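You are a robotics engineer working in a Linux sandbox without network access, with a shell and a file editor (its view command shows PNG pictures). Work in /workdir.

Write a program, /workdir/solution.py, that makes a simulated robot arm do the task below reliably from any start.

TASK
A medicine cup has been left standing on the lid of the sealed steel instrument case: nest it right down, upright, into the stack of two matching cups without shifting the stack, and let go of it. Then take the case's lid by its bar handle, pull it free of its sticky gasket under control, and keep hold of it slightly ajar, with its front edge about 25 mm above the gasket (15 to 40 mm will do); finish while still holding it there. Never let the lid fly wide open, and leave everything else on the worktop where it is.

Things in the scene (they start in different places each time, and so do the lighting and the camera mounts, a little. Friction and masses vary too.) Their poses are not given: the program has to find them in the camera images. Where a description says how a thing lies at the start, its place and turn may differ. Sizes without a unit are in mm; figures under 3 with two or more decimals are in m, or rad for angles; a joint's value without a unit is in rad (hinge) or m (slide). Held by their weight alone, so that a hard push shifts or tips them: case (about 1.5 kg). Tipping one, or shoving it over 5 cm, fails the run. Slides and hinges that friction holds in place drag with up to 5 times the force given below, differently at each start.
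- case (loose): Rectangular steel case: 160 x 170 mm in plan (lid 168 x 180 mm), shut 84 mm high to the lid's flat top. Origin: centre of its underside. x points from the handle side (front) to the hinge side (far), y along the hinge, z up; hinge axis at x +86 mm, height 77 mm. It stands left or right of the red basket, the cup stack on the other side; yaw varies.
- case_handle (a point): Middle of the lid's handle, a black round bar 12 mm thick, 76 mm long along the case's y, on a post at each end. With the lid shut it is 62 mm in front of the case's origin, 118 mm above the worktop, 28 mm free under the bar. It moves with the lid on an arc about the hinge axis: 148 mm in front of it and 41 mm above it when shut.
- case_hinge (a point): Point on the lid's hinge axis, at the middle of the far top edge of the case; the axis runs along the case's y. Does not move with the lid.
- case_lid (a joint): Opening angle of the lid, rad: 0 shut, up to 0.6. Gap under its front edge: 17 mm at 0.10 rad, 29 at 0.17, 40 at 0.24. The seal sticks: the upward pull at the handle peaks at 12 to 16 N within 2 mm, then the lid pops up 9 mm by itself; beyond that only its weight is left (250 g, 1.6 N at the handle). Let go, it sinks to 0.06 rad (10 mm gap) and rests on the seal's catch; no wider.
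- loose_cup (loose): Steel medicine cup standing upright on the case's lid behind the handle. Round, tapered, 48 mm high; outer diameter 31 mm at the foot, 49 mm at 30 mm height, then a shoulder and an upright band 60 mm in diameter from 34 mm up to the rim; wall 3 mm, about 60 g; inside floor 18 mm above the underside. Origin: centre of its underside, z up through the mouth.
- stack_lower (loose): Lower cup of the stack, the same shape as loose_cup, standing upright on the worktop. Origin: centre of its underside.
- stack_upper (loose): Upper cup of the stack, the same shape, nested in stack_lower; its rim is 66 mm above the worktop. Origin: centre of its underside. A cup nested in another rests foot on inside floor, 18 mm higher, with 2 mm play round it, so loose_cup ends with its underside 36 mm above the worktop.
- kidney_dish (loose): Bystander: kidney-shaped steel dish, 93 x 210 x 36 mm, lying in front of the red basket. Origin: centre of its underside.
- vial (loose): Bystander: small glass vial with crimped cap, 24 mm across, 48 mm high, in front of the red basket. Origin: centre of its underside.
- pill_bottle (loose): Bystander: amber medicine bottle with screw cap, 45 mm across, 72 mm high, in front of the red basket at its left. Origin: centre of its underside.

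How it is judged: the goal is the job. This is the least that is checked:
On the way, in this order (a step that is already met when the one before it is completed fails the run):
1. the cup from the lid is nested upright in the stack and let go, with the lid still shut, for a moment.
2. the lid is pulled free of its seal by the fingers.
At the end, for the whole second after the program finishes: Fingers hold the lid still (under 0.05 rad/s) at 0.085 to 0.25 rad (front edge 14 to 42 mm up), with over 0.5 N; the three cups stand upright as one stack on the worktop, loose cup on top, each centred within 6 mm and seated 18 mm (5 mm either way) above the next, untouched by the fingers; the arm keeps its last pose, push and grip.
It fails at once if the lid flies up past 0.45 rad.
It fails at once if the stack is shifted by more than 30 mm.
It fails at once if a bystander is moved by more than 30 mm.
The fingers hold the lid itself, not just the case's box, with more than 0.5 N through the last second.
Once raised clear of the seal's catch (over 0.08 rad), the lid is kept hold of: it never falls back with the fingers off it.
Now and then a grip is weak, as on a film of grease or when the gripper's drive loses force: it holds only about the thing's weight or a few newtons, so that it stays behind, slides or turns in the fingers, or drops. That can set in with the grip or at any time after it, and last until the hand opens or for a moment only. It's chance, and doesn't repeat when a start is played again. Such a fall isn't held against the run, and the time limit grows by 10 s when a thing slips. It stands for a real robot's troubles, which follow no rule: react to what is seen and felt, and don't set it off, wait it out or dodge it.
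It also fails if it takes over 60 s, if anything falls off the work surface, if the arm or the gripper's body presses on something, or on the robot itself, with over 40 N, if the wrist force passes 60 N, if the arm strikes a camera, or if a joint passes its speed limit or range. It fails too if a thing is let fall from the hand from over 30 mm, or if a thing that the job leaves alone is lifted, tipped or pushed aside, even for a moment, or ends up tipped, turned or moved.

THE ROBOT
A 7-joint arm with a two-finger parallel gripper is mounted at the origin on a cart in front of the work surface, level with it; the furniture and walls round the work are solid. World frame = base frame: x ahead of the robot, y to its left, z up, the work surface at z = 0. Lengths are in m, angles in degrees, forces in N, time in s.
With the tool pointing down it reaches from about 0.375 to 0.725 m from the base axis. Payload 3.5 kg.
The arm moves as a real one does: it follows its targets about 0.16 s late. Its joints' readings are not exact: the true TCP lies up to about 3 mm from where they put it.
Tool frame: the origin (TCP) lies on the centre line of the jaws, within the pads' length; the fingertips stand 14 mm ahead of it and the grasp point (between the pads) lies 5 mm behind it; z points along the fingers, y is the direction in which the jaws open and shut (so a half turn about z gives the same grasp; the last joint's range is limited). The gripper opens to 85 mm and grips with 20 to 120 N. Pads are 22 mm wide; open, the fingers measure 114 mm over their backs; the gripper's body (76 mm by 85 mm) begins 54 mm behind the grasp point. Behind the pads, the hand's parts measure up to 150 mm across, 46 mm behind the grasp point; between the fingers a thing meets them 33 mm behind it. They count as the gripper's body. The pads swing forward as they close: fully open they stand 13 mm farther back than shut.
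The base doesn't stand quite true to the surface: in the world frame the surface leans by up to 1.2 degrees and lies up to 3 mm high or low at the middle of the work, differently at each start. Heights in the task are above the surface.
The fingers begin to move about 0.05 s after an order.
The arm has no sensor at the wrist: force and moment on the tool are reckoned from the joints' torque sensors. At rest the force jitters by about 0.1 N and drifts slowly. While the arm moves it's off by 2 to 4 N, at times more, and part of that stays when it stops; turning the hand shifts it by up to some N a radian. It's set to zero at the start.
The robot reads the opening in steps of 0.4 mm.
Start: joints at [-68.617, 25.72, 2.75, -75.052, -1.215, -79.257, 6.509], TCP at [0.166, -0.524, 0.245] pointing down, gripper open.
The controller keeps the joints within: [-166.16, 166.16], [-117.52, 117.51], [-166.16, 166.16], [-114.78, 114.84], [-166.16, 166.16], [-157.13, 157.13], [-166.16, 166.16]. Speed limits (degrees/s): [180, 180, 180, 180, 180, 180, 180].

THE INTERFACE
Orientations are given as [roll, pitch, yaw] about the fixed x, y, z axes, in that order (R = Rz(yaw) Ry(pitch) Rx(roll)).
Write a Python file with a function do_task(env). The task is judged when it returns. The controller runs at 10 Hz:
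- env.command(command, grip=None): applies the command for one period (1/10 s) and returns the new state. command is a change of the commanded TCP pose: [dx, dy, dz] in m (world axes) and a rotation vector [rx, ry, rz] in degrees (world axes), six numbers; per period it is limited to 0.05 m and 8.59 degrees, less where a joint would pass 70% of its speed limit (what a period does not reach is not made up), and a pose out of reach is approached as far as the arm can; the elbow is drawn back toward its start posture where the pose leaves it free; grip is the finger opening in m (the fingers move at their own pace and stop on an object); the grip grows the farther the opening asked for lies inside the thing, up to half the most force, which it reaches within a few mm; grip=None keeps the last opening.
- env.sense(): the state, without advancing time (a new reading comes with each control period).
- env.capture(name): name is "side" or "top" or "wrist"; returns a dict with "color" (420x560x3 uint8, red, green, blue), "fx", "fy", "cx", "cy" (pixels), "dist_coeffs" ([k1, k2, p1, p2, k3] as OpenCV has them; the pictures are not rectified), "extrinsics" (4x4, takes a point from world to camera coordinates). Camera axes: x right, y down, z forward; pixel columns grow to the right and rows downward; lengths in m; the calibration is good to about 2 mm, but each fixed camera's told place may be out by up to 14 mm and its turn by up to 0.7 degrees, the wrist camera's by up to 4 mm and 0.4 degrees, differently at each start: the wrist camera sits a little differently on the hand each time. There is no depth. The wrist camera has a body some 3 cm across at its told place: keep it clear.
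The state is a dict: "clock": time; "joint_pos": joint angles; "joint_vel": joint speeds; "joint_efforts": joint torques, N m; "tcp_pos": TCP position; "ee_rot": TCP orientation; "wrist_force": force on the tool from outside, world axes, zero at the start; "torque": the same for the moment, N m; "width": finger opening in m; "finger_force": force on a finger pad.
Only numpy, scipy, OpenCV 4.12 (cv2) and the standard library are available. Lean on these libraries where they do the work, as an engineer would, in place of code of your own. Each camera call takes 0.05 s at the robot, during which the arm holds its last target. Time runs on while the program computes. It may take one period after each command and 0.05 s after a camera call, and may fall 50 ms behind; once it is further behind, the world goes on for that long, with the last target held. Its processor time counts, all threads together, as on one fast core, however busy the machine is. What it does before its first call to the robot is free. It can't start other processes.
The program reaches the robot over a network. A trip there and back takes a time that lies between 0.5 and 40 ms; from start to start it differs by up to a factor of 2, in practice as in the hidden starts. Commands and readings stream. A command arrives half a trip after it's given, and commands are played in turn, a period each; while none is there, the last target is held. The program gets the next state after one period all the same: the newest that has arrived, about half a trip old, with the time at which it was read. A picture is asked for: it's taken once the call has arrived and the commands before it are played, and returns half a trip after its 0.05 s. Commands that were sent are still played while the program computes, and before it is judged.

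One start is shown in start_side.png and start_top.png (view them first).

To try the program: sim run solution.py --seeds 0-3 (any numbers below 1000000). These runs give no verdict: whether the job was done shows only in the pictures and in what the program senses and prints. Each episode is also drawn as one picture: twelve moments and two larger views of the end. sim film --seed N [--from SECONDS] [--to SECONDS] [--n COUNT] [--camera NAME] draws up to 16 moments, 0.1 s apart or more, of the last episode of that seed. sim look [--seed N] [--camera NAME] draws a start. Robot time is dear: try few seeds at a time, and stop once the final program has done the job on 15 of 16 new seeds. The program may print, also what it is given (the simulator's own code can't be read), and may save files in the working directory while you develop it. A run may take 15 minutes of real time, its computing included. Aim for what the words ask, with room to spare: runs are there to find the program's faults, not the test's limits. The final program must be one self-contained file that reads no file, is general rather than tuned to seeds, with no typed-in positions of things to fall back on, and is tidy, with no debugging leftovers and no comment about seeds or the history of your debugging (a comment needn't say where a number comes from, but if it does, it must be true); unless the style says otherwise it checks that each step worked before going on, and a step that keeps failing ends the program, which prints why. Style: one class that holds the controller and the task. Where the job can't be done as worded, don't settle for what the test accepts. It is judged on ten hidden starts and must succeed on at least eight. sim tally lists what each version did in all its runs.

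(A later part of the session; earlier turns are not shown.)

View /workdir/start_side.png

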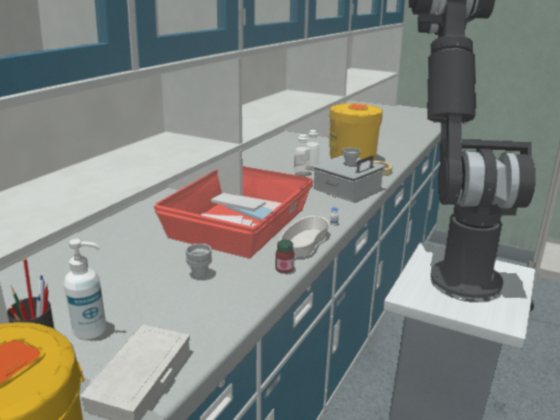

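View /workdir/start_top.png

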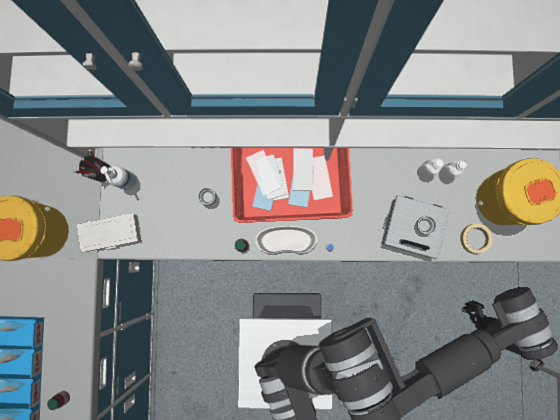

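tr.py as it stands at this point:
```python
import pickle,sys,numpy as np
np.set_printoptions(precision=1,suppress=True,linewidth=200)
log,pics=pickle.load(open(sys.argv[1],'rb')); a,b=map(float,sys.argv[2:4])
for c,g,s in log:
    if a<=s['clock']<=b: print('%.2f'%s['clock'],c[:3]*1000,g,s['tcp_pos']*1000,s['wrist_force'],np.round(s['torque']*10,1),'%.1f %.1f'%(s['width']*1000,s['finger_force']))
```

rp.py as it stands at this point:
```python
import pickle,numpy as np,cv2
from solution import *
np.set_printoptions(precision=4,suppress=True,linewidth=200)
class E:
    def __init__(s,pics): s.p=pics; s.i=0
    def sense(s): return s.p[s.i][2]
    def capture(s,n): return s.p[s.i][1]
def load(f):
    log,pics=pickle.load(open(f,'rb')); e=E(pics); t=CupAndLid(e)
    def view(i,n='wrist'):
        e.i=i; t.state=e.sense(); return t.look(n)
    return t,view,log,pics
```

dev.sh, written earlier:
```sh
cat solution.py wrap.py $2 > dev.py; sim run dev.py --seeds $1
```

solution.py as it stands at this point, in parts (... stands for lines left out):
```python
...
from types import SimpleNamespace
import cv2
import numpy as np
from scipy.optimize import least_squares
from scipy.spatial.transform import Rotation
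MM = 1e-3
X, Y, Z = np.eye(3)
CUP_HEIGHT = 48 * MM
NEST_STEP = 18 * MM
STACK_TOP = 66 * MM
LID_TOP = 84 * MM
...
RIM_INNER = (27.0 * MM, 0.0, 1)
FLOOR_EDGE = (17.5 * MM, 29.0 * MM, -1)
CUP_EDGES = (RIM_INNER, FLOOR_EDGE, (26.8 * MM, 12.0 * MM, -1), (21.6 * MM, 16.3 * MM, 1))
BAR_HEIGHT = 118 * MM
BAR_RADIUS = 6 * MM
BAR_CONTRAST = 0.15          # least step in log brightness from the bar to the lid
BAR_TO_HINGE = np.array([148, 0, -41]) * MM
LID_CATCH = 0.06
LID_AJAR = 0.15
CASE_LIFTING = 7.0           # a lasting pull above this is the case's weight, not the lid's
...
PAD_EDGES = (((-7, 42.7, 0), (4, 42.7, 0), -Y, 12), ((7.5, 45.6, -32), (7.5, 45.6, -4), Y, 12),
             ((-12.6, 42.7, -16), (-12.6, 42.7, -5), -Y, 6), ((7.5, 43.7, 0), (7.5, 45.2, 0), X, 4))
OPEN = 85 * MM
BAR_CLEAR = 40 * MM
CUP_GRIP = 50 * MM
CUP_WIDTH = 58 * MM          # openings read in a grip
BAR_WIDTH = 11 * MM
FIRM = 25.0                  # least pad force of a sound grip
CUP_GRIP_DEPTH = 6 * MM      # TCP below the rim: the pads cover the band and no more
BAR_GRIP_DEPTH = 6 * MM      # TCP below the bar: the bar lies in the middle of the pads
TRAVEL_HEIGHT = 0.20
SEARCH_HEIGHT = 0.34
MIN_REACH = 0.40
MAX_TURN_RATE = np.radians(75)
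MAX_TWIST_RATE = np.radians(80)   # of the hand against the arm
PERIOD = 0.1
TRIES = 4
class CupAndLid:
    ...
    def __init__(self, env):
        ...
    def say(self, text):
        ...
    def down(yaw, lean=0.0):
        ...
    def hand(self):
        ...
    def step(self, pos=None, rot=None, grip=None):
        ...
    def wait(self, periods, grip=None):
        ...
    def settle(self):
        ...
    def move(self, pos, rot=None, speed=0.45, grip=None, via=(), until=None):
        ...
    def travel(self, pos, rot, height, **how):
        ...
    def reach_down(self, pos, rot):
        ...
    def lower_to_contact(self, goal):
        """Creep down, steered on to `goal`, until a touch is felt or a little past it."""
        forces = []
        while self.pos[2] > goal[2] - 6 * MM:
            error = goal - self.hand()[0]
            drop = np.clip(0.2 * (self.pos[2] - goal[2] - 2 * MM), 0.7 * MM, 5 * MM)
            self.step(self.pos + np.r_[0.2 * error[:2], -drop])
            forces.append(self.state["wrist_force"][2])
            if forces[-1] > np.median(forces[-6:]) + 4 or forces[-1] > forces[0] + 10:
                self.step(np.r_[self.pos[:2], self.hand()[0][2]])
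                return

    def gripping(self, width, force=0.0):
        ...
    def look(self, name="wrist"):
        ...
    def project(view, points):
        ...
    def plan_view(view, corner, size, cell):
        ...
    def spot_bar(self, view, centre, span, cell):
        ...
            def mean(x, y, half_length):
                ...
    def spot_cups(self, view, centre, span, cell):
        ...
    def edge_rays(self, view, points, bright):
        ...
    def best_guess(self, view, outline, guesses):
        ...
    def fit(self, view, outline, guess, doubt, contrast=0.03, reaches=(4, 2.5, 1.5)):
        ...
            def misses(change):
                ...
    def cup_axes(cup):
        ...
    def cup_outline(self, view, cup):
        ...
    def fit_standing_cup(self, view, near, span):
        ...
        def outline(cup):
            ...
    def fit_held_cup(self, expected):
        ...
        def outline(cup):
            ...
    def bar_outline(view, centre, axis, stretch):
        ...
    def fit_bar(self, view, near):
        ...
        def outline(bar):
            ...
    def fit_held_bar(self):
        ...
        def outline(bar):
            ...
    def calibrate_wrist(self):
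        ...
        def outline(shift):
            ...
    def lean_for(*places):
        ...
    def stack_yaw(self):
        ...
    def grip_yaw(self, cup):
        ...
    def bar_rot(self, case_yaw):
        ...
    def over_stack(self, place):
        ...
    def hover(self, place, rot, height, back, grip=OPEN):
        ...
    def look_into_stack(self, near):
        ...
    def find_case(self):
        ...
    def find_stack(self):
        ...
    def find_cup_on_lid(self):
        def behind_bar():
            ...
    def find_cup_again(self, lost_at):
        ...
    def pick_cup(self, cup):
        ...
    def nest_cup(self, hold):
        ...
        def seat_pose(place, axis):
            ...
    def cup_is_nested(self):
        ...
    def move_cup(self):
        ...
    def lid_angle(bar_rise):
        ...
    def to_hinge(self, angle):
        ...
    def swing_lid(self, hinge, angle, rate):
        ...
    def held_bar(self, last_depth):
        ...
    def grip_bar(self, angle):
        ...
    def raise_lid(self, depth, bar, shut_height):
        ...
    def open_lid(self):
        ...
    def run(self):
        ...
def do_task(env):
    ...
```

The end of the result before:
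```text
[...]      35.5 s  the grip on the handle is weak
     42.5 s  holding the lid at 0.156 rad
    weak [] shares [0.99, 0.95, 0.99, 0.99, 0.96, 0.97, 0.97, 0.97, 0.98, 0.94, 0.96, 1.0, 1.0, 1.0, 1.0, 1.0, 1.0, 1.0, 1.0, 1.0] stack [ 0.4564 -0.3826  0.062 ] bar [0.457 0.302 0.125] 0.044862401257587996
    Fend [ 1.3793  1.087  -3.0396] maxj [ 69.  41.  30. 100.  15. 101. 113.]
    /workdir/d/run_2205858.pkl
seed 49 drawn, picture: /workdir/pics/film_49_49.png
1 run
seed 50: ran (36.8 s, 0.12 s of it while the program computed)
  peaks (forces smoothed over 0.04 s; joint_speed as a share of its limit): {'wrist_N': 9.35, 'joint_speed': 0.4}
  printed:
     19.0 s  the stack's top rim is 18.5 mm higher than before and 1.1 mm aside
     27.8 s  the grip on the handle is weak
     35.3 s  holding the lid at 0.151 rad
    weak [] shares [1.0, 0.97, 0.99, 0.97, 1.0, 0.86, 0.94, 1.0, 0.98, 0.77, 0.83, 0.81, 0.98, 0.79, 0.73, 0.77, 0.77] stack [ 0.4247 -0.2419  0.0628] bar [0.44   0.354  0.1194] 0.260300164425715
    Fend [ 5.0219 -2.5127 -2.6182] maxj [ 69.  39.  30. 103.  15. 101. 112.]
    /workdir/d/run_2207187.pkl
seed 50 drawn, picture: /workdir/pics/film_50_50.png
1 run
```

```bash
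cd /workdir; python3 tr.py d/run_2205858.pkl 11.9 13.2; python3 - <<'E'
from rp import *
t,view,log,pics=load('d/run_2205858.pkl')
print([round(p[2]['clock'],1) for p in pics])
cv2.imwrite('m.png',np.vstack([np.hstack([pics[i][1]['color'][...,::-1] for i in r]) for r in ((5,6,9),(-8,-7,-4))]))
E
sim film --seed 49 --from 33 --to 43 --n 12 --camera side
```

View /workdir/m.png

```text
11.94 [0. 0. 0.] None [537.6 338.6 132.8] [3.4 1.2 0.4] [ 1.5 -0.6 -7.7] 85.1 0.0
12.04 [0. 0. 0.] None [537.3 338.5 132.5] [4.1 1.5 0.1] [ 0.8 -1.5 -9. ] 85.1 0.0
12.14 [0. 0. 0.] 0.05 [537.1 338.3 132.2] [ 4.2  0.7 -0.2] [ 0.1 -1.9 -8.3] 79.3 0.0
12.24 [0. 0. 0.] 0.05 [537.  338.3 132.1] [ 3.3 -0.1  0.9] [ 1.9  0.  -5.7] 65.7 0.0
12.34 [0. 0. 0.] 0.05 [537.3 338.4 132.9] [ 3.9 -0.2  7.7] [ 1.1  0.  -5.8] 56.9 58.0
12.44 [0. 0. 0.] 0.05 [537.3 338.3 132.9] [ 3.9 -0.6  3.7] [ 1.3 -0.  -6.3] 56.9 58.0
12.54 [0.  0.  2.3] None [537.3 338.4 133. ] [ 4.5 -1.5 -0.4] [-1.3 -2.2 -6.1] 56.9 58.0
12.64 [0.  0.  4.1] None [537.8 338.9 133.9] [ 3.9 -0.6 -0.8] [-1.  -2.2 -5.5] 58.4 58.0
12.74 [0.  0.  1.6] None [537.9 339.  135.6] [ 4.7 -0.9 -0.6] [-0.7 -2.3 -6.6] 58.4 58.0
12.84 [0. 0. 0.] None [537.8 338.9 137.3] [ 3.9 -1.4 -0.2] [-0.3 -1.6 -5. ] 58.4 58.0
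12.94 [0. 0. 0.] None [537.8 338.8 138.9] [ 3.8 -1.  -0.7] [-1.8 -2.7 -5.3] 58.4 58.0
13.09 [-0.1 -0.1 -0.7] None [537.8 338.8 140. ] [ 3.1  0.2 -1.5] [-2.4 -3.2 -5.4] 58.4 58.0
13.19 [-0.1 -0.1 -0.7] None [537.7 338.7 140.1] [ 3.2  0.2 -1.4] [-2.8 -3.5 -5.5] 58.4 58.0
[0.0, 3.9, 3.9, 5.6, 9.0, 10.3, 12.9, 16.0, 17.0, 19.7, 22.9, 26.7, 30.1, 32.7, 34.2, 35.5, 37.5, 40.1, 40.6, 42.1, 42.5, 42.5, 42.5, 42.5]
picture: /workdir/pics/part_2_49.png
```

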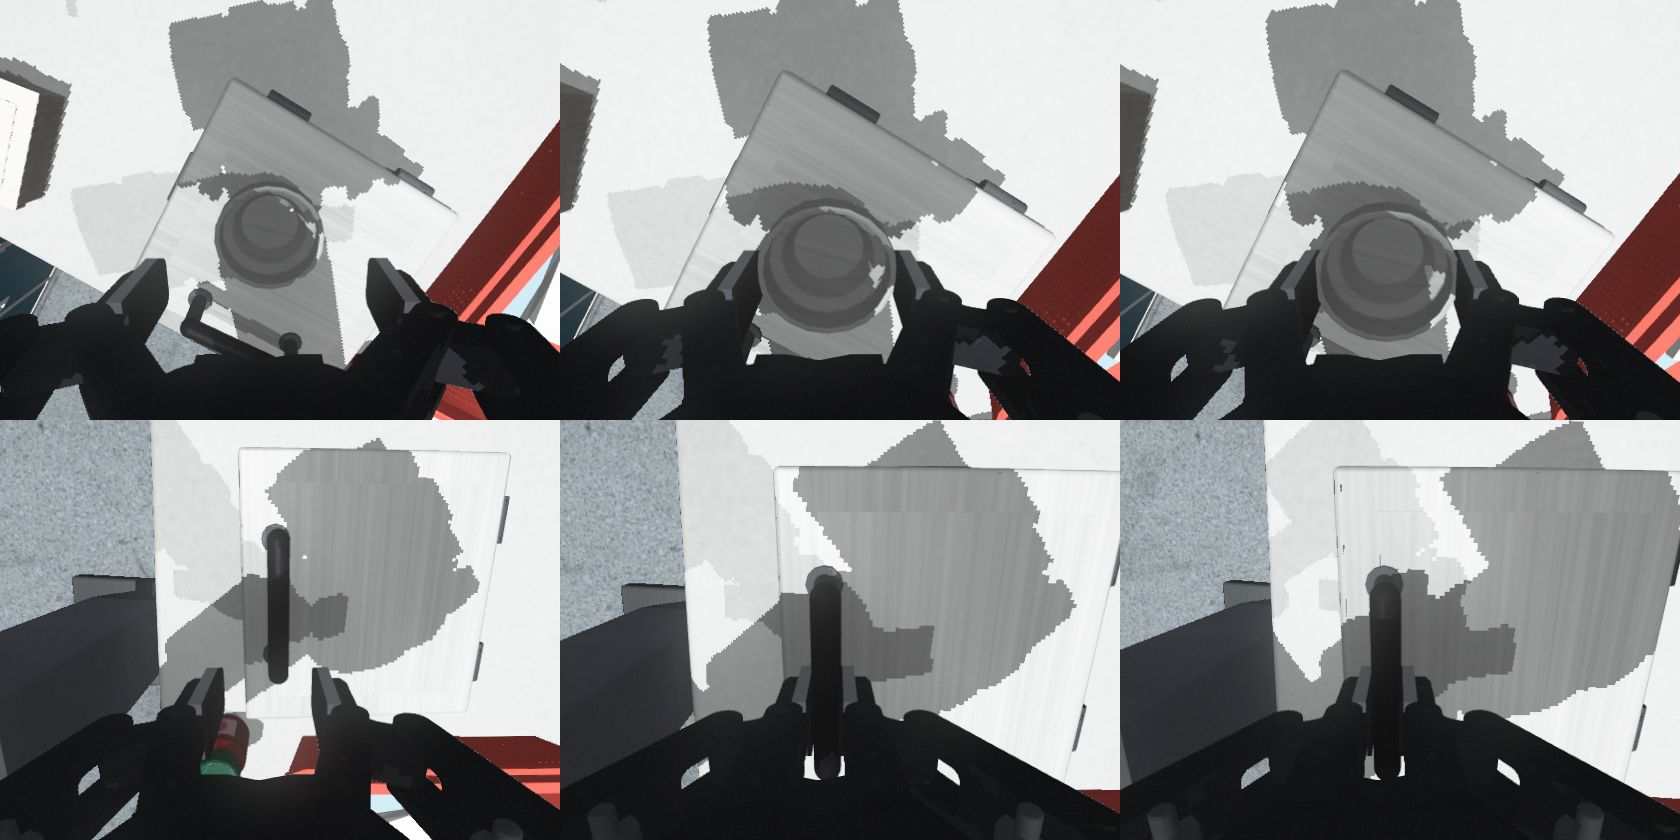

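```bash
cd /workdir; python3 - <<'E'
exec(open('ed.py').read())
rep("            if forces[-1] > np.median(forces[-6:]) + 4 or forces[-1] > forces[0] + 10:",
"""            touch = error[2] > -6 * MM and forces[-1] > np.median(forces[-6:]) + 4
            if touch or forces[-1] > forces[0] + 10:""")
save()
E
cat solution.py; awk 'length>120' solution.py
```

```text
"""Nest the medicine cup in the stack, then pull the case's lid ajar and hold it.

The top camera gives rough places, the wrist camera exact ones, by fitting the
known outlines of the things to the edges in its pictures. Units: m, rad, N.
A cup's place is the centre of its rim.
"""
from types import SimpleNamespace

import cv2
import numpy as np
from scipy.optimize import least_squares
from scipy.spatial.transform import Rotation

MM = 1e-3
X, Y, Z = np.eye(3)

CUP_HEIGHT = 48 * MM
NEST_STEP = 18 * MM
STACK_TOP = 66 * MM
LID_TOP = 84 * MM
# Edges of a cup: radius, depth below the rim, +1 if brighter on the outer side.
RIM_INNER = (27.0 * MM, 0.0, 1)
FLOOR_EDGE = (17.5 * MM, 29.0 * MM, -1)
CUP_EDGES = (RIM_INNER, FLOOR_EDGE, (26.8 * MM, 12.0 * MM, -1), (21.6 * MM, 16.3 * MM, 1))

BAR_HEIGHT = 118 * MM
BAR_RADIUS = 6 * MM
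BAR_CONTRAST = 0.15          # least step in log brightness from the bar to the lid
BAR_TO_HINGE = np.array([148, 0, -41]) * MM
LID_CATCH = 0.06
LID_AJAR = 0.15
CASE_LIFTING = 7.0           # a lasting pull above this is the case's weight, not the lid's

# Edges of an open pad as the wrist camera sees them (tool frame, mm): ends, bright side.
PAD_EDGES = (((-7, 42.7, 0), (4, 42.7, 0), -Y, 12), ((7.5, 45.6, -32), (7.5, 45.6, -4), Y, 12),
             ((-12.6, 42.7, -16), (-12.6, 42.7, -5), -Y, 6), ((7.5, 43.7, 0), (7.5, 45.2, 0), X, 4))
OPEN = 85 * MM
BAR_CLEAR = 40 * MM
CUP_GRIP = 50 * MM
CUP_WIDTH = 58 * MM          # openings read in a grip
BAR_WIDTH = 11 * MM
FIRM = 25.0                  # least pad force of a sound grip
CUP_GRIP_DEPTH = 6 * MM      # TCP below the rim: the pads cover the band and no more
BAR_GRIP_DEPTH = 6 * MM      # TCP below the bar: the bar lies in the middle of the pads

TRAVEL_HEIGHT = 0.20
SEARCH_HEIGHT = 0.34
MIN_REACH = 0.40
MAX_TURN_RATE = np.radians(75)
MAX_TWIST_RATE = np.radians(80)   # of the hand against the arm
PERIOD = 0.1
TRIES = 4


class CupAndLid:
    """Arm controller, vision and task."""

    def __init__(self, env):
        self.env = env
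        self.state = env.sense()
        self.pos, self.rot = self.hand()      # the commanded pose
        self.camera_shift = np.zeros(3)       # error of the wrist camera's told place, tool frame
        self.side = None                      # +1: case on the left, -1: on the right
        self.bar = None                       # middle of the handle with the lid shut
        self.case_yaw = None
        self.stack = None                     # the stack's top cup, before the loose one is added
        self.unloaded = None                  # vertical force read just before gripping the bar

    def say(self, text):
        print(f"{self.state['clock']:5.1f} s  {text}")

    # ------------------------------------------------------------------ motion

    @staticmethod
    def down(yaw, lean=0.0):
        """Hand pointing down, camera toward `yaw`, leaning away from the camera's side."""
        return Rotation.from_euler("xyz", [np.pi, -lean, yaw])

    def hand(self):
        return (np.array(self.state["tcp_pos"]),
                Rotation.from_euler("xyz", self.state["ee_rot"], degrees=True))

    def step(self, pos=None, rot=None, grip=None):
        pos = self.pos if pos is None else pos
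        rot = self.rot if rot is None else rot
        turn = (rot * self.rot.inv()).as_rotvec(degrees=True)
        self.state = self.env.command(np.r_[pos - self.pos, turn], grip)
        self.pos, self.rot = pos, rot

    def wait(self, periods, grip=None):
        for _ in range(periods):
            self.step(grip=grip)

    def settle(self):
        """Let the free arm come to rest and take its reading as the commanded pose."""
        self.wait(4)
        self.pos, self.rot = self.hand()

    def move(self, pos, rot=None, speed=0.45, grip=None, via=(), until=None):
        """Move smoothly to a pose, rounding the corners at `via`. False if `until` stopped it."""
        start, start_rot = self.pos, self.rot
        legs = np.diff([start, *via, pos], axis=0)
        ways = np.linalg.norm(legs, axis=1)
        seconds = np.maximum(1.5 * ways / speed, 2 * np.sqrt(ways)) + PERIOD
        turn = np.zeros(3) if rot is None else (rot * start_rot.inv()).as_rotvec()
        main = len(legs) // 2
        twist = turn[2] - (np.arctan2(pos[1], pos[0]) - np.arctan2(start[1], start[0]))
        seconds[main] = max(seconds[main], 1.5 * np.linalg.norm(turn) / MAX_TURN_RATE,
                            1.5 * abs(twist) / MAX_TWIST_RATE)
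        overlaps = np.minimum(0.25, np.minimum(seconds[:-1], seconds[1:]) / 2)
        begins = np.r_[0, np.cumsum(seconds[:-1] - overlaps)]
        nearest = min(MIN_REACH, np.hypot(*start[:2]), np.hypot(*pos[:2]))
        for t in np.arange(PERIOD, begins[-1] + seconds[-1] + PERIOD, PERIOD):
            done = np.clip((t - begins) / seconds, 0, 1)
            done = done * done * (3 - 2 * done)
            point = start + done @ legs
            point[:2] *= max(1, nearest / np.hypot(*point[:2]))
            self.step(point, Rotation.from_rotvec(done[main] * turn) * start_rot, grip)
            if until and until():
                return False
        return True

    def travel(self, pos, rot, height, **how):
        """Go up to `height`, across, and down to a pose."""
        via = [np.r_[p[:2], max(p[2], height)] for p in (self.pos, pos)]
        return self.move(pos, rot, via=via, **how)

    def reach_down(self, pos, rot):
        """Come down on a grasp pose from close above. False if the fingers land on something."""
        above = np.r_[pos[:2], self.pos[2]]
        self.move(above, rot)
        rest = self.state["wrist_force"][2]
        if not self.move(pos, speed=0.07, until=lambda: self.state["wrist_force"][2] > rest + 10):
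            self.move(above)
            return False
        self.settle()
        return True

    def lower_to_contact(self, goal):
        """Creep down, steered on to `goal`, until a touch is felt or a little past it."""
        forces = []
        while self.pos[2] > goal[2] - 6 * MM:
            error = goal - self.hand()[0]
            drop = np.clip(0.2 * (self.pos[2] - goal[2] - 2 * MM), 0.7 * MM, 5 * MM)
            self.step(self.pos + np.r_[0.2 * error[:2], -drop])
            forces.append(self.state["wrist_force"][2])
            touch = error[2] > -6 * MM and forces[-1] > np.median(forces[-6:]) + 4
            if touch or forces[-1] > forces[0] + 10:
                self.step(np.r_[self.pos[:2], self.hand()[0][2]])
                return

    def gripping(self, width, force=0.0):
        return abs(self.state["width"] - width) < 5 * MM and self.state["finger_force"] > force

    # ------------------------------------------------------------------ vision

    def look(self, name="wrist"):
        shot = self.env.capture(name)
        pose = np.array(shot["extrinsics"])
        if name == "wrist":
            pose[:3, 3] += pose[:3, :3] @ self.hand()[1].apply(self.camera_shift)
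        return SimpleNamespace(
            gray=cv2.cvtColor(shot["color"], cv2.COLOR_RGB2GRAY).astype(np.float32),
            matrix=np.array([[shot["fx"], 0, shot["cx"]], [0, shot["fy"], shot["cy"]], [0, 0, 1]]),
            distortion=np.array(shot["dist_coeffs"], float),
            rot=pose[:3, :3], shift=pose[:3, 3], eye=-pose[:3, :3].T @ pose[:3, 3])

    @staticmethod
    def project(view, points):
        seen = points.reshape(-1, 3) @ view.rot.T + view.shift
        pixels = cv2.projectPoints(seen, np.zeros(3), np.zeros(3), view.matrix, view.distortion)[0]
        return pixels.reshape(*points.shape[:-1], 2)

    @staticmethod
    def plan_view(view, corner, size, cell):
        """Log brightness on the level plane through `corner`: columns along x, rows along y."""
        plane = np.c_[view.rot[:, :2] * cell, view.rot @ corner + view.shift]
        maps = cv2.initUndistortRectifyMap(view.matrix, view.distortion, np.linalg.inv(plane), np.eye(3),
                                           tuple(int(s / cell) + 1 for s in size), cv2.CV_32FC1)
        return np.log(cv2.remap(view.gray, *maps, cv2.INTER_LINEAR, borderMode=cv2.BORDER_REPLICATE) + 10)

    def spot_bar(self, view, centre, span, cell):
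        """Best dark bar within `span` (x, y) of `centre`: its place, the case's yaw, its contrast."""
        margin = int(65 * MM / cell)
        corner = centre - np.r_[np.add(span, margin * cell), 0]
        plan = self.plan_view(view, corner, 2 * (centre - corner)[:2], cell)
        gx, gy = np.meshgrid(*[np.arange(-margin, margin + 1) * cell] * 2)
        best = (None, None, -np.inf)
        for yaw in np.radians(np.arange(-35, 36, 7)):
            across, along = gx * np.cos(yaw) + gy * np.sin(yaw), gy * np.cos(yaw) - gx * np.sin(yaw)

            def mean(x, y, half_length):
                box = (abs(across - x * MM) < 3.5 * MM) & (abs(along - y * MM) < half_length * MM)
                return cv2.filter2D(plan, -1, box / box.sum())[margin:-margin, margin:-margin]

            around = [mean(14, 0, 38), mean(-14, 0, 38), mean(0, 56, 5), mean(0, -56, 5)]
            bar = np.maximum(mean(0, 20, 20), mean(0, -20, 20))
            _, score, _, peak = cv2.minMaxLoc(np.min(around, axis=0) - bar)
            if score > best[2]:
                best = (corner + np.r_[np.add(peak, margin) * cell, 0], yaw, score)
        return best

    def spot_cups(self, view, centre, span, cell):
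        """Likeliest places of an upright cup within `span` (x, y) of `centre`, best first."""
        margin = int(32 * MM / cell)
        corner = centre - np.r_[np.add(span, margin * cell), 0]
        gx, gy = np.meshgrid(*[np.arange(-margin, margin + 1) * cell] * 2)
        radii = np.hypot(gx, gy) + 1e-9
        score = 1
        for radius, depth, bright in (RIM_INNER, FLOOR_EDGE):
            plan = self.plan_view(view, corner - depth * Z, 2 * (centre - corner)[:2], cell)
            dx, dy = (cv2.Sobel(plan, -1, *order) for order in ((1, 0), (0, 1)))
            strength = np.hypot(dx, dy) + 0.2
            ring = np.exp(-((radii - radius) / cell) ** 2)
            ring *= bright / ring.sum() / radii
            match = cv2.filter2D(dx / strength, -1, ring * gx) + cv2.filter2D(dy / strength, -1, ring * gy)
            score = score * np.maximum(match[margin:-margin, margin:-margin], 0)
        places = []
        for _ in range(3):
            peak = cv2.minMaxLoc(score)[3]
            places.append(corner + np.r_[np.add(peak, margin) * cell, 0])
            cv2.circle(score, peak, margin, 0, -1)
        return places

    def edge_rays(self, view, points, bright):
        """Pixels of outline points, and unit steps in the picture toward their bright side."""
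        pixels = self.project(view, points)
        normals = self.project(view, points + MM * bright) - pixels
        return pixels, normals / np.linalg.norm(normals, axis=-1, keepdims=True)

    def best_guess(self, view, outline, guesses):
        """The guess whose outline lies on the most edges."""
        points, bright, visible = map(np.array, zip(*map(outline, guesses)))
        pixels, normals = self.edge_rays(view, points, bright)
        picture = cv2.GaussianBlur(np.log(view.gray + 10), (0, 0), 0.8)
        ahead, behind = (cv2.remap(picture, np.float32(pixels + s * normals), None, cv2.INTER_LINEAR)
                         for s in (1.5, -1.5))
        return guesses[np.argmax((np.tanh((ahead - behind) / 0.15) * visible).sum(1))]

    def fit(self, view, outline, guess, doubt, contrast=0.03, reaches=(4, 2.5, 1.5)):
        """Fit an outline to the picture's edges. Gives its parameters and the share of it found.

        `outline(parameters)` gives points, the directions to their bright side and which
        are in sight; `doubt` says how far each parameter may be from `guess`. Edges fainter
        than `contrast` count less. Each round looks `reaches` pixels to either side.
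        """
        guess, doubt = np.array(guess, float), np.array(doubt, float)
        change = np.zeros(len(guess))
        for reach in reaches:
            points, bright, visible = outline(guess + change * doubt)
            if visible.sum() < 10:
                return guess, 0.0
            pixels, normals = self.edge_rays(view, points[visible], bright[visible])
            offsets = np.arange(-reach - 1, reach + 1.01, 0.25)
            samples = np.float32(pixels[:, None] + offsets[:, None] * normals[:, None])
            profile = cv2.remap(view.gray, samples, None, cv2.INTER_CUBIC, borderMode=cv2.BORDER_REPLICATE)
            slope = profile[:, 6:] - profile[:, :-6]
            level = (profile[:, 6:] + profile[:, :-6] + 20)[:, 1:-1]
            before, at, after, offsets = slope[:, :-2], slope[:, 1:-1], slope[:, 2:], offsets[4:-4]
            merit = np.tanh(at / level / contrast) * (at >= before) * (at > after) * np.exp(-0.5 * (offsets / reach) ** 2)
            peaks = offsets + 0.125 * (before - after) / np.minimum(before - 2 * at + after, -1e-6)
            weight = np.maximum(merit.max(1), 0)
            found = pixels + (peaks[np.arange(len(pixels)), merit.argmax(1)] * (weight > 0))[:, None] * normals

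            def misses(change):
                return ((self.project(view, outline(guess + change * doubt)[0][visible]) - found) * normals).sum(1)

            change = least_squares(lambda c: np.r_[weight * misses(c), c], change,
                                   loss="soft_l1", f_scale=0.4, xtol=1e-3, ftol=1e-4, max_nfev=15).x
        return guess + change * doubt, np.mean((abs(misses(change)) < 1) & (weight > 0.015 / contrast))

    @staticmethod
    def cup_axes(cup):
        """Orientation of a cup, whose parameters are its place and its tilt about x and y."""
        return Rotation.from_rotvec(np.r_[cup[3:], 0])

    def cup_outline(self, view, cup):
        axes = self.cup_axes(cup).as_matrix()
        angles = np.linspace(0, 2 * np.pi, 40, endpoint=False)
        out = np.c_[np.cos(angles), np.sin(angles), 0 * angles]
        points = np.vstack([radius * out - depth * Z for radius, depth, _ in CUP_EDGES])
        bright = np.vstack([side * out for _, _, side in CUP_EDGES])
        sight = (view.eye - cup[:3]) @ axes - points
        at_mouth = points - sight * points[:, 2:] / sight[:, 2:]
        visible = (points[:, 2] == 0) | (np.linalg.norm(at_mouth, axis=1) < RIM_INNER[0] - 1.5 * MM)
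        return cup[:3] + points @ axes.T, bright @ axes.T, visible

    def fit_standing_cup(self, view, near, span):
        """An upright cup within `span` of `near`, or None."""
        def outline(cup):
            return self.cup_outline(view, cup)

        rough = self.spot_cups(view, near, (span, span), 1.5 * MM)[0]
        ray = (view.eye - rough) / (view.eye - rough)[2]
        guesses = [np.r_[rough + ray * h, 0, 0] for h in np.arange(-24, 25, 3) * MM]
        cup, share = self.fit(view, outline, self.best_guess(view, outline, guesses), [0.02] * 3 + [0.005] * 2)
        return cup[:3] if share > 0.65 else None

    def fit_held_cup(self, expected):
< truncated lines 300-311 >
...else None

    @staticmethod
    def bar_outline(view, centre, axis, stretch):
        spine = centre + np.linspace(*stretch, 24)[:, None] * axis
        across = np.cross(axis, view.eye - centre)
        across /= np.linalg.norm(across)
        return (np.vstack([spine + BAR_RADIUS * across, spine - BAR_RADIUS * across]),
                np.repeat([across, -across], 24, axis=0), np.ones(48, bool))

    def fit_bar(self, view, near):
        """Place of the bar, at the height of `near`, and the case's yaw; or None."""
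        rough, yaw, _ = self.spot_bar(view, near, (25 * MM, 25 * MM), 2 * MM)
        across = self.down(yaw).apply(X)

        def outline(bar):
            return self.bar_outline(view, rough + bar[0] * across, self.bar_rot(bar[1]).apply(X),
                                    (-15 * MM, 30 * MM))

        bar, share = self.fit(view, outline, [0, yaw], [0.01, 0.1], 0.3, (10, 5, 2))
        return (rough + bar[0] * across, bar[1]) if share > 0.5 else None

    def fit_held_bar(self):
        """How far the held bar lies ahead of the TCP along the fingers, or None."""
        view = self.look()
        pos, rot = self.hand()

        def outline(bar):
            centre = pos + rot.apply([0, bar[0], bar[1]])
            return self.bar_outline(view, centre, rot.apply([1, bar[2], 0]), (20 * MM, 35 * MM))

        guesses = [np.array([y, z, 0]) * MM for y in (-1, 0, 1) for z in range(-18, 19, 3)]
        bar, share = self.fit(view, outline, self.best_guess(view, outline, guesses), [0.003, 0.05, 0.03], 0.3)
        return bar[1] if share > 0.6 else None

    def calibrate_wrist(self):
        """Correct the wrist camera's told place by where it sees the open pads."""
        view = self.look()
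        pos, rot = self.hand()
        points = np.vstack([np.linspace(a, b, n) for a, b, _, n in PAD_EDGES]) * MM
        along = np.vstack([[np.subtract(b, a)] * n for a, b, _, n in PAD_EDGES])
        sides = np.vstack([[side] * n for _, _, side, n in PAD_EDGES])
        points, along, sides = (rot.apply(np.vstack([a, a * [1, -1, 1]])) for a in (points, along, sides))
        bright = np.cross(along, pos + points - view.eye)
        bright *= np.sign((bright * sides).sum(1, keepdims=True)) / np.linalg.norm(bright, axis=1, keepdims=True)

        def outline(shift):
            return pos + points + shift, bright, np.ones(len(points), bool)

        guesses = np.mgrid[-4:5, -4:5, -4:5:2].reshape(3, -1).T * MM
        shift, share = self.fit(view, outline, self.best_guess(view, outline, guesses), [0.005] * 3, 0.15)
        if share > 0.7:
            self.camera_shift += rot.inv().apply(shift)
        else:
            self.say("the pads are hard to see: going on with the camera's told place")

    # ------------------------------------------------------------------- poses

    @staticmethod
    def lean_for(*places):
        """How far the hand leans back at these places, to keep the wrist off the wall cabinets."""
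        return np.radians(np.interp(max(place[0] for place in places), (0.56, 0.62), (0, 15)))

    def stack_yaw(self):
        """Turned so that the fingers are clear of both the basket and the shelf."""
        return self.side * np.radians(35)

    def grip_yaw(self, cup):
        """Turn of the hand that keeps the jaws off the handle and the walls of basket and case."""
        if self.over_stack(cup):
            return self.stack_yaw()
        if cup[2] > LID_TOP:
            return np.clip(self.stack_yaw(), self.case_yaw - 0.45, self.case_yaw + 0.45)
        return 0.0 if abs(cup[1]) < 0.09 else -np.sign(cup[1]) * np.radians(70)

    def bar_rot(self, case_yaw):
        """Jaws across the bar."""
        return self.down(case_yaw + self.side * np.pi / 2)

    def over_stack(self, place):
        return np.linalg.norm((place - self.stack)[:2]) < 35 * MM

    def hover(self, place, rot, height, back, grip=OPEN):
        """Stop at `height` with the TCP `back` behind `place`, so that the wrist camera sees it."""
        pos = np.r_[(place - back * rot.apply(X))[:2], height]
        far = np.linalg.norm((pos - self.pos)[:2]) > 80 * MM
        self.travel(pos, rot, TRAVEL_HEIGHT if far else 0, grip=grip)
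        self.settle()

    # ----------------------------------------------------------- finding things

    def look_into_stack(self, near):
        """The top cup of the stack, seen from close above; or None."""
        self.hover(near, self.down(self.stack_yaw(), self.lean_for(near)), STACK_TOP + 68 * MM, back=15 * MM)
        return self.fit_standing_cup(self.look(), near, 20 * MM)

    def find_case(self):
        self.bar, self.case_yaw, contrast = self.spot_bar(
            self.look("top"), np.array([0.47, 0, BAR_HEIGHT]), (0.17, 0.5), 3 * MM)
        if contrast < BAR_CONTRAST:
            raise RuntimeError("the top camera shows no handle")
        self.side = np.sign(self.bar[1])

    def find_stack(self):
        """Search the worktop on the side away from the case."""
        middle = np.array([0.51, -self.side * 0.32, STACK_TOP])
        for turn, back in ((90, 30 * MM), (50, 10 * MM), (0, 10 * MM)):
            self.hover(middle, self.down(self.side * np.radians(turn)), SEARCH_HEIGHT, back)
            self.calibrate_wrist()
            view = self.look()
            for rough in self.spot_cups(view, middle, (0.18, 0.17), 2 * MM):
                cup = self.fit_standing_cup(view, rough, 5 * MM)
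                self.stack = None if cup is None else self.look_into_stack(cup)
                if self.stack is not None:
                    return
        raise RuntimeError("the stack is not to be found")

    def find_cup_on_lid(self):
        def behind_bar():
            return np.r_[(self.bar + 85 * MM * self.down(self.case_yaw).apply(X))[:2], LID_TOP + CUP_HEIGHT]

        for back in (70 * MM, 30 * MM, 100 * MM):
            self.hover(behind_bar(), self.down(self.case_yaw), 0.23, back)
            view = self.look()
            bar, yaw, contrast = self.spot_bar(view, self.bar, (50 * MM, 50 * MM), 2 * MM)
            if contrast > BAR_CONTRAST:
                self.bar, self.case_yaw = bar, yaw
            cup = self.fit_standing_cup(view, behind_bar(), 65 * MM)
            if cup is not None:
                self.bar[2] = cup[2] - CUP_HEIGHT - LID_TOP + BAR_HEIGHT
                return cup
        raise RuntimeError("no cup is to be seen on the lid")

    def find_cup_again(self, lost_at):
        """Look round `lost_at` for the loose cup, standing on the worktop, the stack or the lid."""
        for x, y in ((0.53, lost_at[1]), (0.47, lost_at[1] - self.side * 0.15)):
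            middle = np.array([x, np.clip(y, -0.35, 0.35), 0])
            self.hover(middle, self.down(0), SEARCH_HEIGHT, back=20 * MM)
            view = self.look()
            for height in (CUP_HEIGHT, STACK_TOP + NEST_STEP, LID_TOP + CUP_HEIGHT):
                for rough in self.spot_cups(view, middle + height * Z, (0.17, 0.26), 2 * MM):
                    cup = self.fit_standing_cup(view, rough, 5 * MM)
                    if cup is not None and (not self.over_stack(cup) or cup[2] > self.stack[2] + NEST_STEP / 2):
                        return cup
        raise RuntimeError("the cup has fallen and is not standing upright anywhere in sight")

    # ----------------------------------------------------------------- the cup

    def pick_cup(self, cup):
        """Grip a standing cup by its band and lift it a little. Gives its hold, or lets go and gives None."""
        rot = self.down(self.grip_yaw(cup), self.lean_for(cup, self.stack))
        self.hover(cup, rot, max(cup[2] + 40 * MM, 0.11), back=0)
        cup = self.fit_standing_cup(self.look(), cup, 15 * MM)
        if cup is None or not self.reach_down(cup - CUP_GRIP_DEPTH * Z, rot):
            self.say("could not reach the cup")
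            return None
        grasp = self.pos
        expected = self.rot.inv().apply(cup - grasp)
        self.wait(4, CUP_GRIP)
        self.move(grasp + 8 * MM * Z)
        self.wait(2)
        hold = self.fit_held_cup(expected) if self.gripping(CUP_WIDTH, FIRM) else None
        if hold is not None and hold[0][2] - expected[2] < 2.5 * MM:
            return hold
        self.say("the cup did not come up firmly")
        self.lower_to_contact(grasp + 4 * MM * Z)
        self.wait(3, OPEN)
        return None

    def nest_cup(self, hold):
        """Carry the held cup to the stack, seat it and let go. Gives up if it is lost on the way."""
        def seat_pose(place, axis):
            rot = self.down(self.stack_yaw(), np.arctan2(axis[0], -axis[2]))
            return self.stack + NEST_STEP * Z - rot.apply(place), rot

        pos, rot = seat_pose(*hold)
        self.travel(pos + 25 * MM * Z, rot, self.bar[2] + CUP_HEIGHT + 8 * MM, speed=0.55,
                    until=lambda: not self.gripping(CUP_WIDTH))
        self.settle()
        if not self.gripping(CUP_WIDTH):
            self.say("the cup slipped out of the fingers")
            return
        pos, rot = seat_pose(*(self.fit_held_cup(hold[0]) or hold))
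        self.move(np.r_[pos[:2], self.pos[2]], rot)
        self.lower_to_contact(pos)
        self.wait(3, 75 * MM)

    def cup_is_nested(self):
        top = self.look_into_stack(self.stack + NEST_STEP * Z)
        if top is None:
            return False
        rise, aside = top[2] - self.stack[2], np.linalg.norm((top - self.stack)[:2])
        self.say(f"the stack's top rim is {rise / MM:.1f} mm higher than before and {aside / MM:.1f} mm aside")
        self.stack[:2] = top[:2]
        return abs(rise - NEST_STEP) < 4 * MM

    def move_cup(self):
        cup = self.find_cup_on_lid()
        for _ in range(TRIES):
            hold = self.pick_cup(cup)
            if hold is not None:
                self.nest_cup(hold)
            left_at = self.pos
            if self.over_stack(left_at) and self.cup_is_nested():
                return
            if hold is None:
                self.hover(cup, self.rot, max(cup[2] + 60 * MM, 0.11), back=20 * MM)
                cup = self.fit_standing_cup(self.look(), cup, 25 * MM)
            if hold is not None or cup is None:
                cup = self.find_cup_again(left_at)
                if self.over_stack(cup) and self.cup_is_nested():
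                    return
        raise RuntimeError(f"the cup is not nested after {TRIES} tries")

    # ----------------------------------------------------------------- the lid

    @staticmethod
    def lid_angle(bar_rise):
        """Opening angle at which the bar is `bar_rise` higher than with the lid shut."""
        reach, height = BAR_TO_HINGE[0], -BAR_TO_HINGE[2]
        return np.arcsin((height + bar_rise) / np.hypot(reach, height)) - np.arctan2(height, reach)

    def to_hinge(self, angle):
        """From the bar to the hinge axis, with the lid open by `angle`."""
        return Rotation.from_euler("yz", [angle, self.case_yaw]).apply(BAR_TO_HINGE)

    def swing_lid(self, hinge, angle, rate):
        """Turn the hand, and the lid with it, by `angle` about the hinge; stop if the bar is lost or jams."""
        count = int(abs(angle) / (rate * PERIOD)) + 1
        turn = Rotation.from_rotvec(Rotation.from_euler("z", self.case_yaw).apply(Y) * angle / count)
        rest = self.state["wrist_force"]
        for _ in range(count):
            self.step(hinge + turn.apply(self.pos - hinge), turn * self.rot)
            if not self.gripping(BAR_WIDTH) or np.linalg.norm(self.state["wrist_force"] - rest) > 35:
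                break
        self.wait(3)

    def held_bar(self, last_depth):
        """The bar's depth between the pads, and its place."""
        depth = self.fit_held_bar()
        if depth is None:
            self.say("the bar is hard to see: going by the feel of the grip")
            depth = last_depth
        pos, rot = self.hand()
        return depth, pos + rot.apply(depth * Z)

    def grip_bar(self, angle):
        """Take hold of the bar of the lid, which rests at about `angle`."""
        near = self.bar + self.to_hinge(0) - self.to_hinge(angle)
        self.hover(near, self.bar_rot(self.case_yaw), near[2] + 50 * MM, back=20 * MM, grip=BAR_CLEAR)
        seen = self.fit_bar(self.look(), near)
        if seen is None:
            return False
        bar, self.case_yaw = seen
        if not self.reach_down(bar - BAR_GRIP_DEPTH * Z, self.bar_rot(self.case_yaw)):
            return False
        self.unloaded = self.state["wrist_force"][2]
        self.wait(4, 0.0)
        return self.gripping(BAR_WIDTH, FIRM)

    def raise_lid(self, depth, bar, shut_height):
        """Break the seal, raise the lid and see that it stays, with a check after each.

        Gives None if it is held ajar; otherwise lowers it and gives the angle at which it rests.
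        """
        angle = self.lid_angle(bar[2] - shut_height)
        hinge = bar + self.to_hinge(angle)
        slid = depth
        for goal, rate in ((LID_CATCH, 0.05), (LID_AJAR, 0.1), (LID_AJAR, 0.1)):
            self.swing_lid(hinge, goal - angle if goal - angle > 0.015 else 0.0, rate)
            if not self.gripping(BAR_WIDTH):
                self.say("the handle slipped out of the fingers")
                return LID_CATCH if angle > LID_CATCH / 3 else 0.0
            slid, bar = self.held_bar(slid)
            angle = self.lid_angle(bar[2] - shut_height)
            rest = LID_CATCH if angle > LID_CATCH / 3 else 0.0
            if slid - depth > 4 * MM or not self.gripping(BAR_WIDTH, FIRM):
                self.say("the grip on the handle is weak")
                break
            if abs(angle - goal) > 0.03 or self.unloaded - self.state["wrist_force"][2] > CASE_LIFTING:
                self.say("the lid does not come free")
                rest = 0.0 if goal == LID_CATCH else rest
                break
        else:
            self.say(f"holding the lid at {angle:.3f} rad")
            return None
        self.swing_lid(hinge, min(rest - angle, 0), 0.15)
        return rest

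    def open_lid(self):
        angle, shut_height = 0.0, None
        for _ in range(TRIES):
            if self.grip_bar(angle):
                depth, bar = self.held_bar(-BAR_GRIP_DEPTH)
                shut_height = bar[2] if shut_height is None else shut_height
                angle = self.raise_lid(depth, bar, shut_height)
                if angle is None:
                    return
            else:
                self.say("no firm hold on the handle")
            self.wait(3, BAR_CLEAR)
        raise RuntimeError(f"the lid is not held ajar after {TRIES} tries")

    def run(self):
        try:
            self.find_case()
            self.find_stack()
            self.move_cup()
            self.open_lid()
        except RuntimeError as reason:
            self.say(f"stopped: {reason}")


def do_task(env):
    CupAndLid(env).run()
            merit = np.tanh(at / level / contrast) * (at >= before) * (at > after) * np.exp(-0.5 * (offsets / reach) ** 2)
```

```bash
cd /workdir; python3 - <<'E'
exec(open('ed.py').read())
sub("        pos, rot = seat_pose(*hold)\n","        self.move(np.r_[pos[:2], self.pos[2]], rot)\n        self.lower",'''        # A carry that stops on a slack grip is taken up again if the cup is still there.
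        for until in (lambda: not self.gripping(CUP_WIDTH), None):
            pos, rot = seat_pose(*hold)
            arrived = self.travel(pos + 25 * MM * Z, rot, self.bar[2] + CUP_HEIGHT + 8 * MM, speed=0.55, until=until)
            self.settle()
            seen = self.fit_held_cup(hold[0])
            if abs(self.state["width"] - CUP_WIDTH) > 5 * MM or (seen is None and not self.gripping(CUP_WIDTH)):
                self.say("the cup slipped out of the fingers")
                return
            hold = seen or hold
            if arrived:
                break
        pos, rot = seat_pose(*hold)
''')
rep("""            merit = np.tanh(at / level / contrast) * (at >= before) * (at > after) * np.exp(-0.5 * (offsets / reach) ** 2)
""","""            nearness = np.exp(-0.5 * (offsets / reach) ** 2)
            merit = np.tanh(at / level / contrast) * (at >= before) * (at > after) * nearness
""")
rep("""The top camera gives rough places, the wrist camera exact ones, by fitting the
known outlines of the things to the edges in its pictures. Units: m, rad, N.
A cup's place is the centre of its rim.""","""The top camera shows roughly where the case is. Exact places come from the wrist
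camera, by fitting the known outlines of the things to the edges in its pictures.
Units: m, rad, N. A cup's place is the centre of its rim.""")
rep("ends, bright side.","ends, bright side, points.")
save()
E
python3 -m pyflakes solution.py 2>/dev/null; sim run solution.py --seeds 1000-1007
```

```text
seed 1000: ran (31.92 s, 0.1 s of it while the program computed)
  peaks (forces smoothed over 0.04 s; joint_speed as a share of its limit): {'wrist_N': 11.65, 'joint_speed': 0.45}
  printed:
     21.0 s  the stack's top rim is 18.1 mm higher than before and 1.4 mm aside
     30.6 s  holding the lid at 0.151 rad
seed 1001: ran (44.72 s, 0.1 s of it while the program computed)
  peaks (forces smoothed over 0.04 s; joint_speed as a share of its limit): {'wrist_N': 12.97, 'joint_speed': 0.36}
  printed:
     13.2 s  the cup did not come up firmly
     19.9 s  the cup did not come up firmly
     33.7 s  the stack's top rim is 18.1 mm higher than before and 0.8 mm aside
     43.4 s  holding the lid at 0.152 rad
seed 1002: ran (31.72 s, 0.09 s of it while the program computed)
  peaks (forces smoothed over 0.04 s; joint_speed as a share of its limit): {'wrist_N': 8.18, 'joint_speed': 0.44}
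  printed:
     20.8 s  the stack's top rim is 18.3 mm higher than before and 0.7 mm aside
     30.4 s  holding the lid at 0.146 rad
seed 1003: ran (37.32 s, 0.15 s of it while the program computed)
  peaks (forces smoothed over 0.04 s; joint_speed as a share of its limit): {'wrist_N': 14.45, 'joint_speed': 0.42}
  printed:
     13.1 s  the cup did not come up firmly
     26.6 s  the stack's top rim is 17.7 mm higher than before and 0.4 mm aside
     36.0 s  holding the lid at 0.156 rad
seed 1004: ran (32.01 s, 0.28 s of it while the program computed)
  peaks (forces smoothed over 0.04 s; joint_speed as a share of its limit): {'wrist_N': 7.38, 'joint_speed': 0.43}
  printed:
     20.8 s  the stack's top rim is 17.9 mm higher than before and 0.5 mm aside
     30.6 s  holding the lid at 0.153 rad
seed 1005: ran (29.75 s, 0.13 s of it while the program computed)
  peaks (forces smoothed over 0.04 s; joint_speed as a share of its limit): {'wrist_N': 13.55, 'joint_speed': 0.5}
  printed:
     19.4 s  the stack's top rim is 18.0 mm higher than before and 0.5 mm aside
     28.4 s  holding the lid at 0.150 rad
seed 1006: ran (31.63 s, 0.12 s of it while the program computed)
  peaks (forces smoothed over 0.04 s; joint_speed as a share of its limit): {'wrist_N': 7.1, 'joint_speed': 0.44}
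  printed:
     20.6 s  the stack's top rim is 18.0 mm higher than before and 0.2 mm aside
     30.3 s  holding the lid at 0.152 rad
seed 1007: ran (30.27 s, 0.06 s of it while the program computed)
  peaks (forces smoothed over 0.04 s; joint_speed as a share of its limit): {'wrist_N': 10.62, 'joint_speed': 0.44}
  printed:
     19.7 s  the stack's top rim is 18.0 mm higher than before and 0.6 mm aside
     28.9 s  holding the lid at 0.152 rad
seed 1000 drawn, picture: /workdir/pics/film_58_1000.png
seed 1001 drawn, picture: /workdir/pics/film_58_1001.png
seed 1002 drawn, picture: /workdir/pics/film_58_1002.png
seed 1003 drawn, picture: /workdir/pics/film_58_1003.png
seed 1004 drawn, picture: /workdir/pics/film_58_1004.png
seed 1005 drawn, picture: /workdir/pics/film_58_1005.png
seed 1006 drawn, picture: /workdir/pics/film_58_1006.png
seed 1007 drawn, picture: /workdir/pics/film_58_1007.png
8 run
```

```bash
cd /workdir; cat > pk.py <<'E'

_fh=CupAndLid.fit_held_cup
def _h(self,e):
    r=_fh(self,e); print('expected',e,'held',r); return r
CupAndLid.fit_held_cup=_h
def _mc(self):
    self.pick_cup(self.find_cup_on_lid()); raise RuntimeError('end')
CupAndLid.move_cup=_mc
E
bash dev.sh 1001,1003 pk.py; sim film --seed 1001 --from 12 --to 13.4 --n 4 --camera wrist >/dev/null; python3 - <<'E'
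import cv2,numpy as np
ims=[cv2.resize(cv2.imread(f'/workdir/pics/film_58_{s}.png')[675:],None,fx=.75,fy=.75,interpolation=cv2.INTER_AREA) for s in range(1000,1008)]
cv2.imwrite('/workdir/m.png',np.vstack([np.hstack(ims[i:i+2]) for i in range(0,8,2)]))
E
```

View /workdir/m.png

```text
seed 1001: ran (14.72 s, 0.12 s of it while the program computed)
  peaks (forces smoothed over 0.04 s; joint_speed as a share of its limit): {'wrist_N': 7.04, 'joint_speed': 0.36}
  printed:
    expected [ 0.0005  0.0003 -0.0065] held (array([ 0.0011,  0.0001, -0.0061]), array([ 0.0004,  0.0128, -0.9999]))
     13.2 s  stopped: end
    weak [] shares [1.0, 0.98, 1.0, 0.99, 0.99, 0.98] stack [ 0.5513 -0.4099  0.0607] bar [0.424  0.352  0.1194] 0.12217304763960307
    Fend [-2.1949 -3.3641 -1.0045] maxj [ 69.  48.  30.  92.  15. 101. 113.]
    /workdir/d/run_2211043.pkl
seed 1003: ran (16.38 s, 0.17 s of it while the program computed)
  peaks (forces smoothed over 0.04 s; joint_speed as a share of its limit): {'wrist_N': 7.49, 'joint_speed': 0.42}
  printed:
    expected [ 0.0002 -0.0019 -0.0065] held (array([ 0.0001, -0.0009, -0.0036]), array([ 0.042 , -0.0098, -0.9991]))
     13.1 s  the cup did not come up firmly
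     14.9 s  stopped: end
    weak [] shares [0.93, 0.97, 0.91, 0.99, 0.93, 0.68] stack [ 0.4667 -0.3642  0.0642] bar [0.469  0.34   0.1205] 0.0
    Fend [-1.707   0.0982  0.3589] maxj [ 69.  43.  30.  94.  15. 100. 113.]
    /workdir/d/run_2211087.pkl
seed 1001 drawn, picture: /workdir/pics/film_60_1001.png
seed 1003 drawn, picture: /workdir/pics/film_60_1003.png
2 run
```

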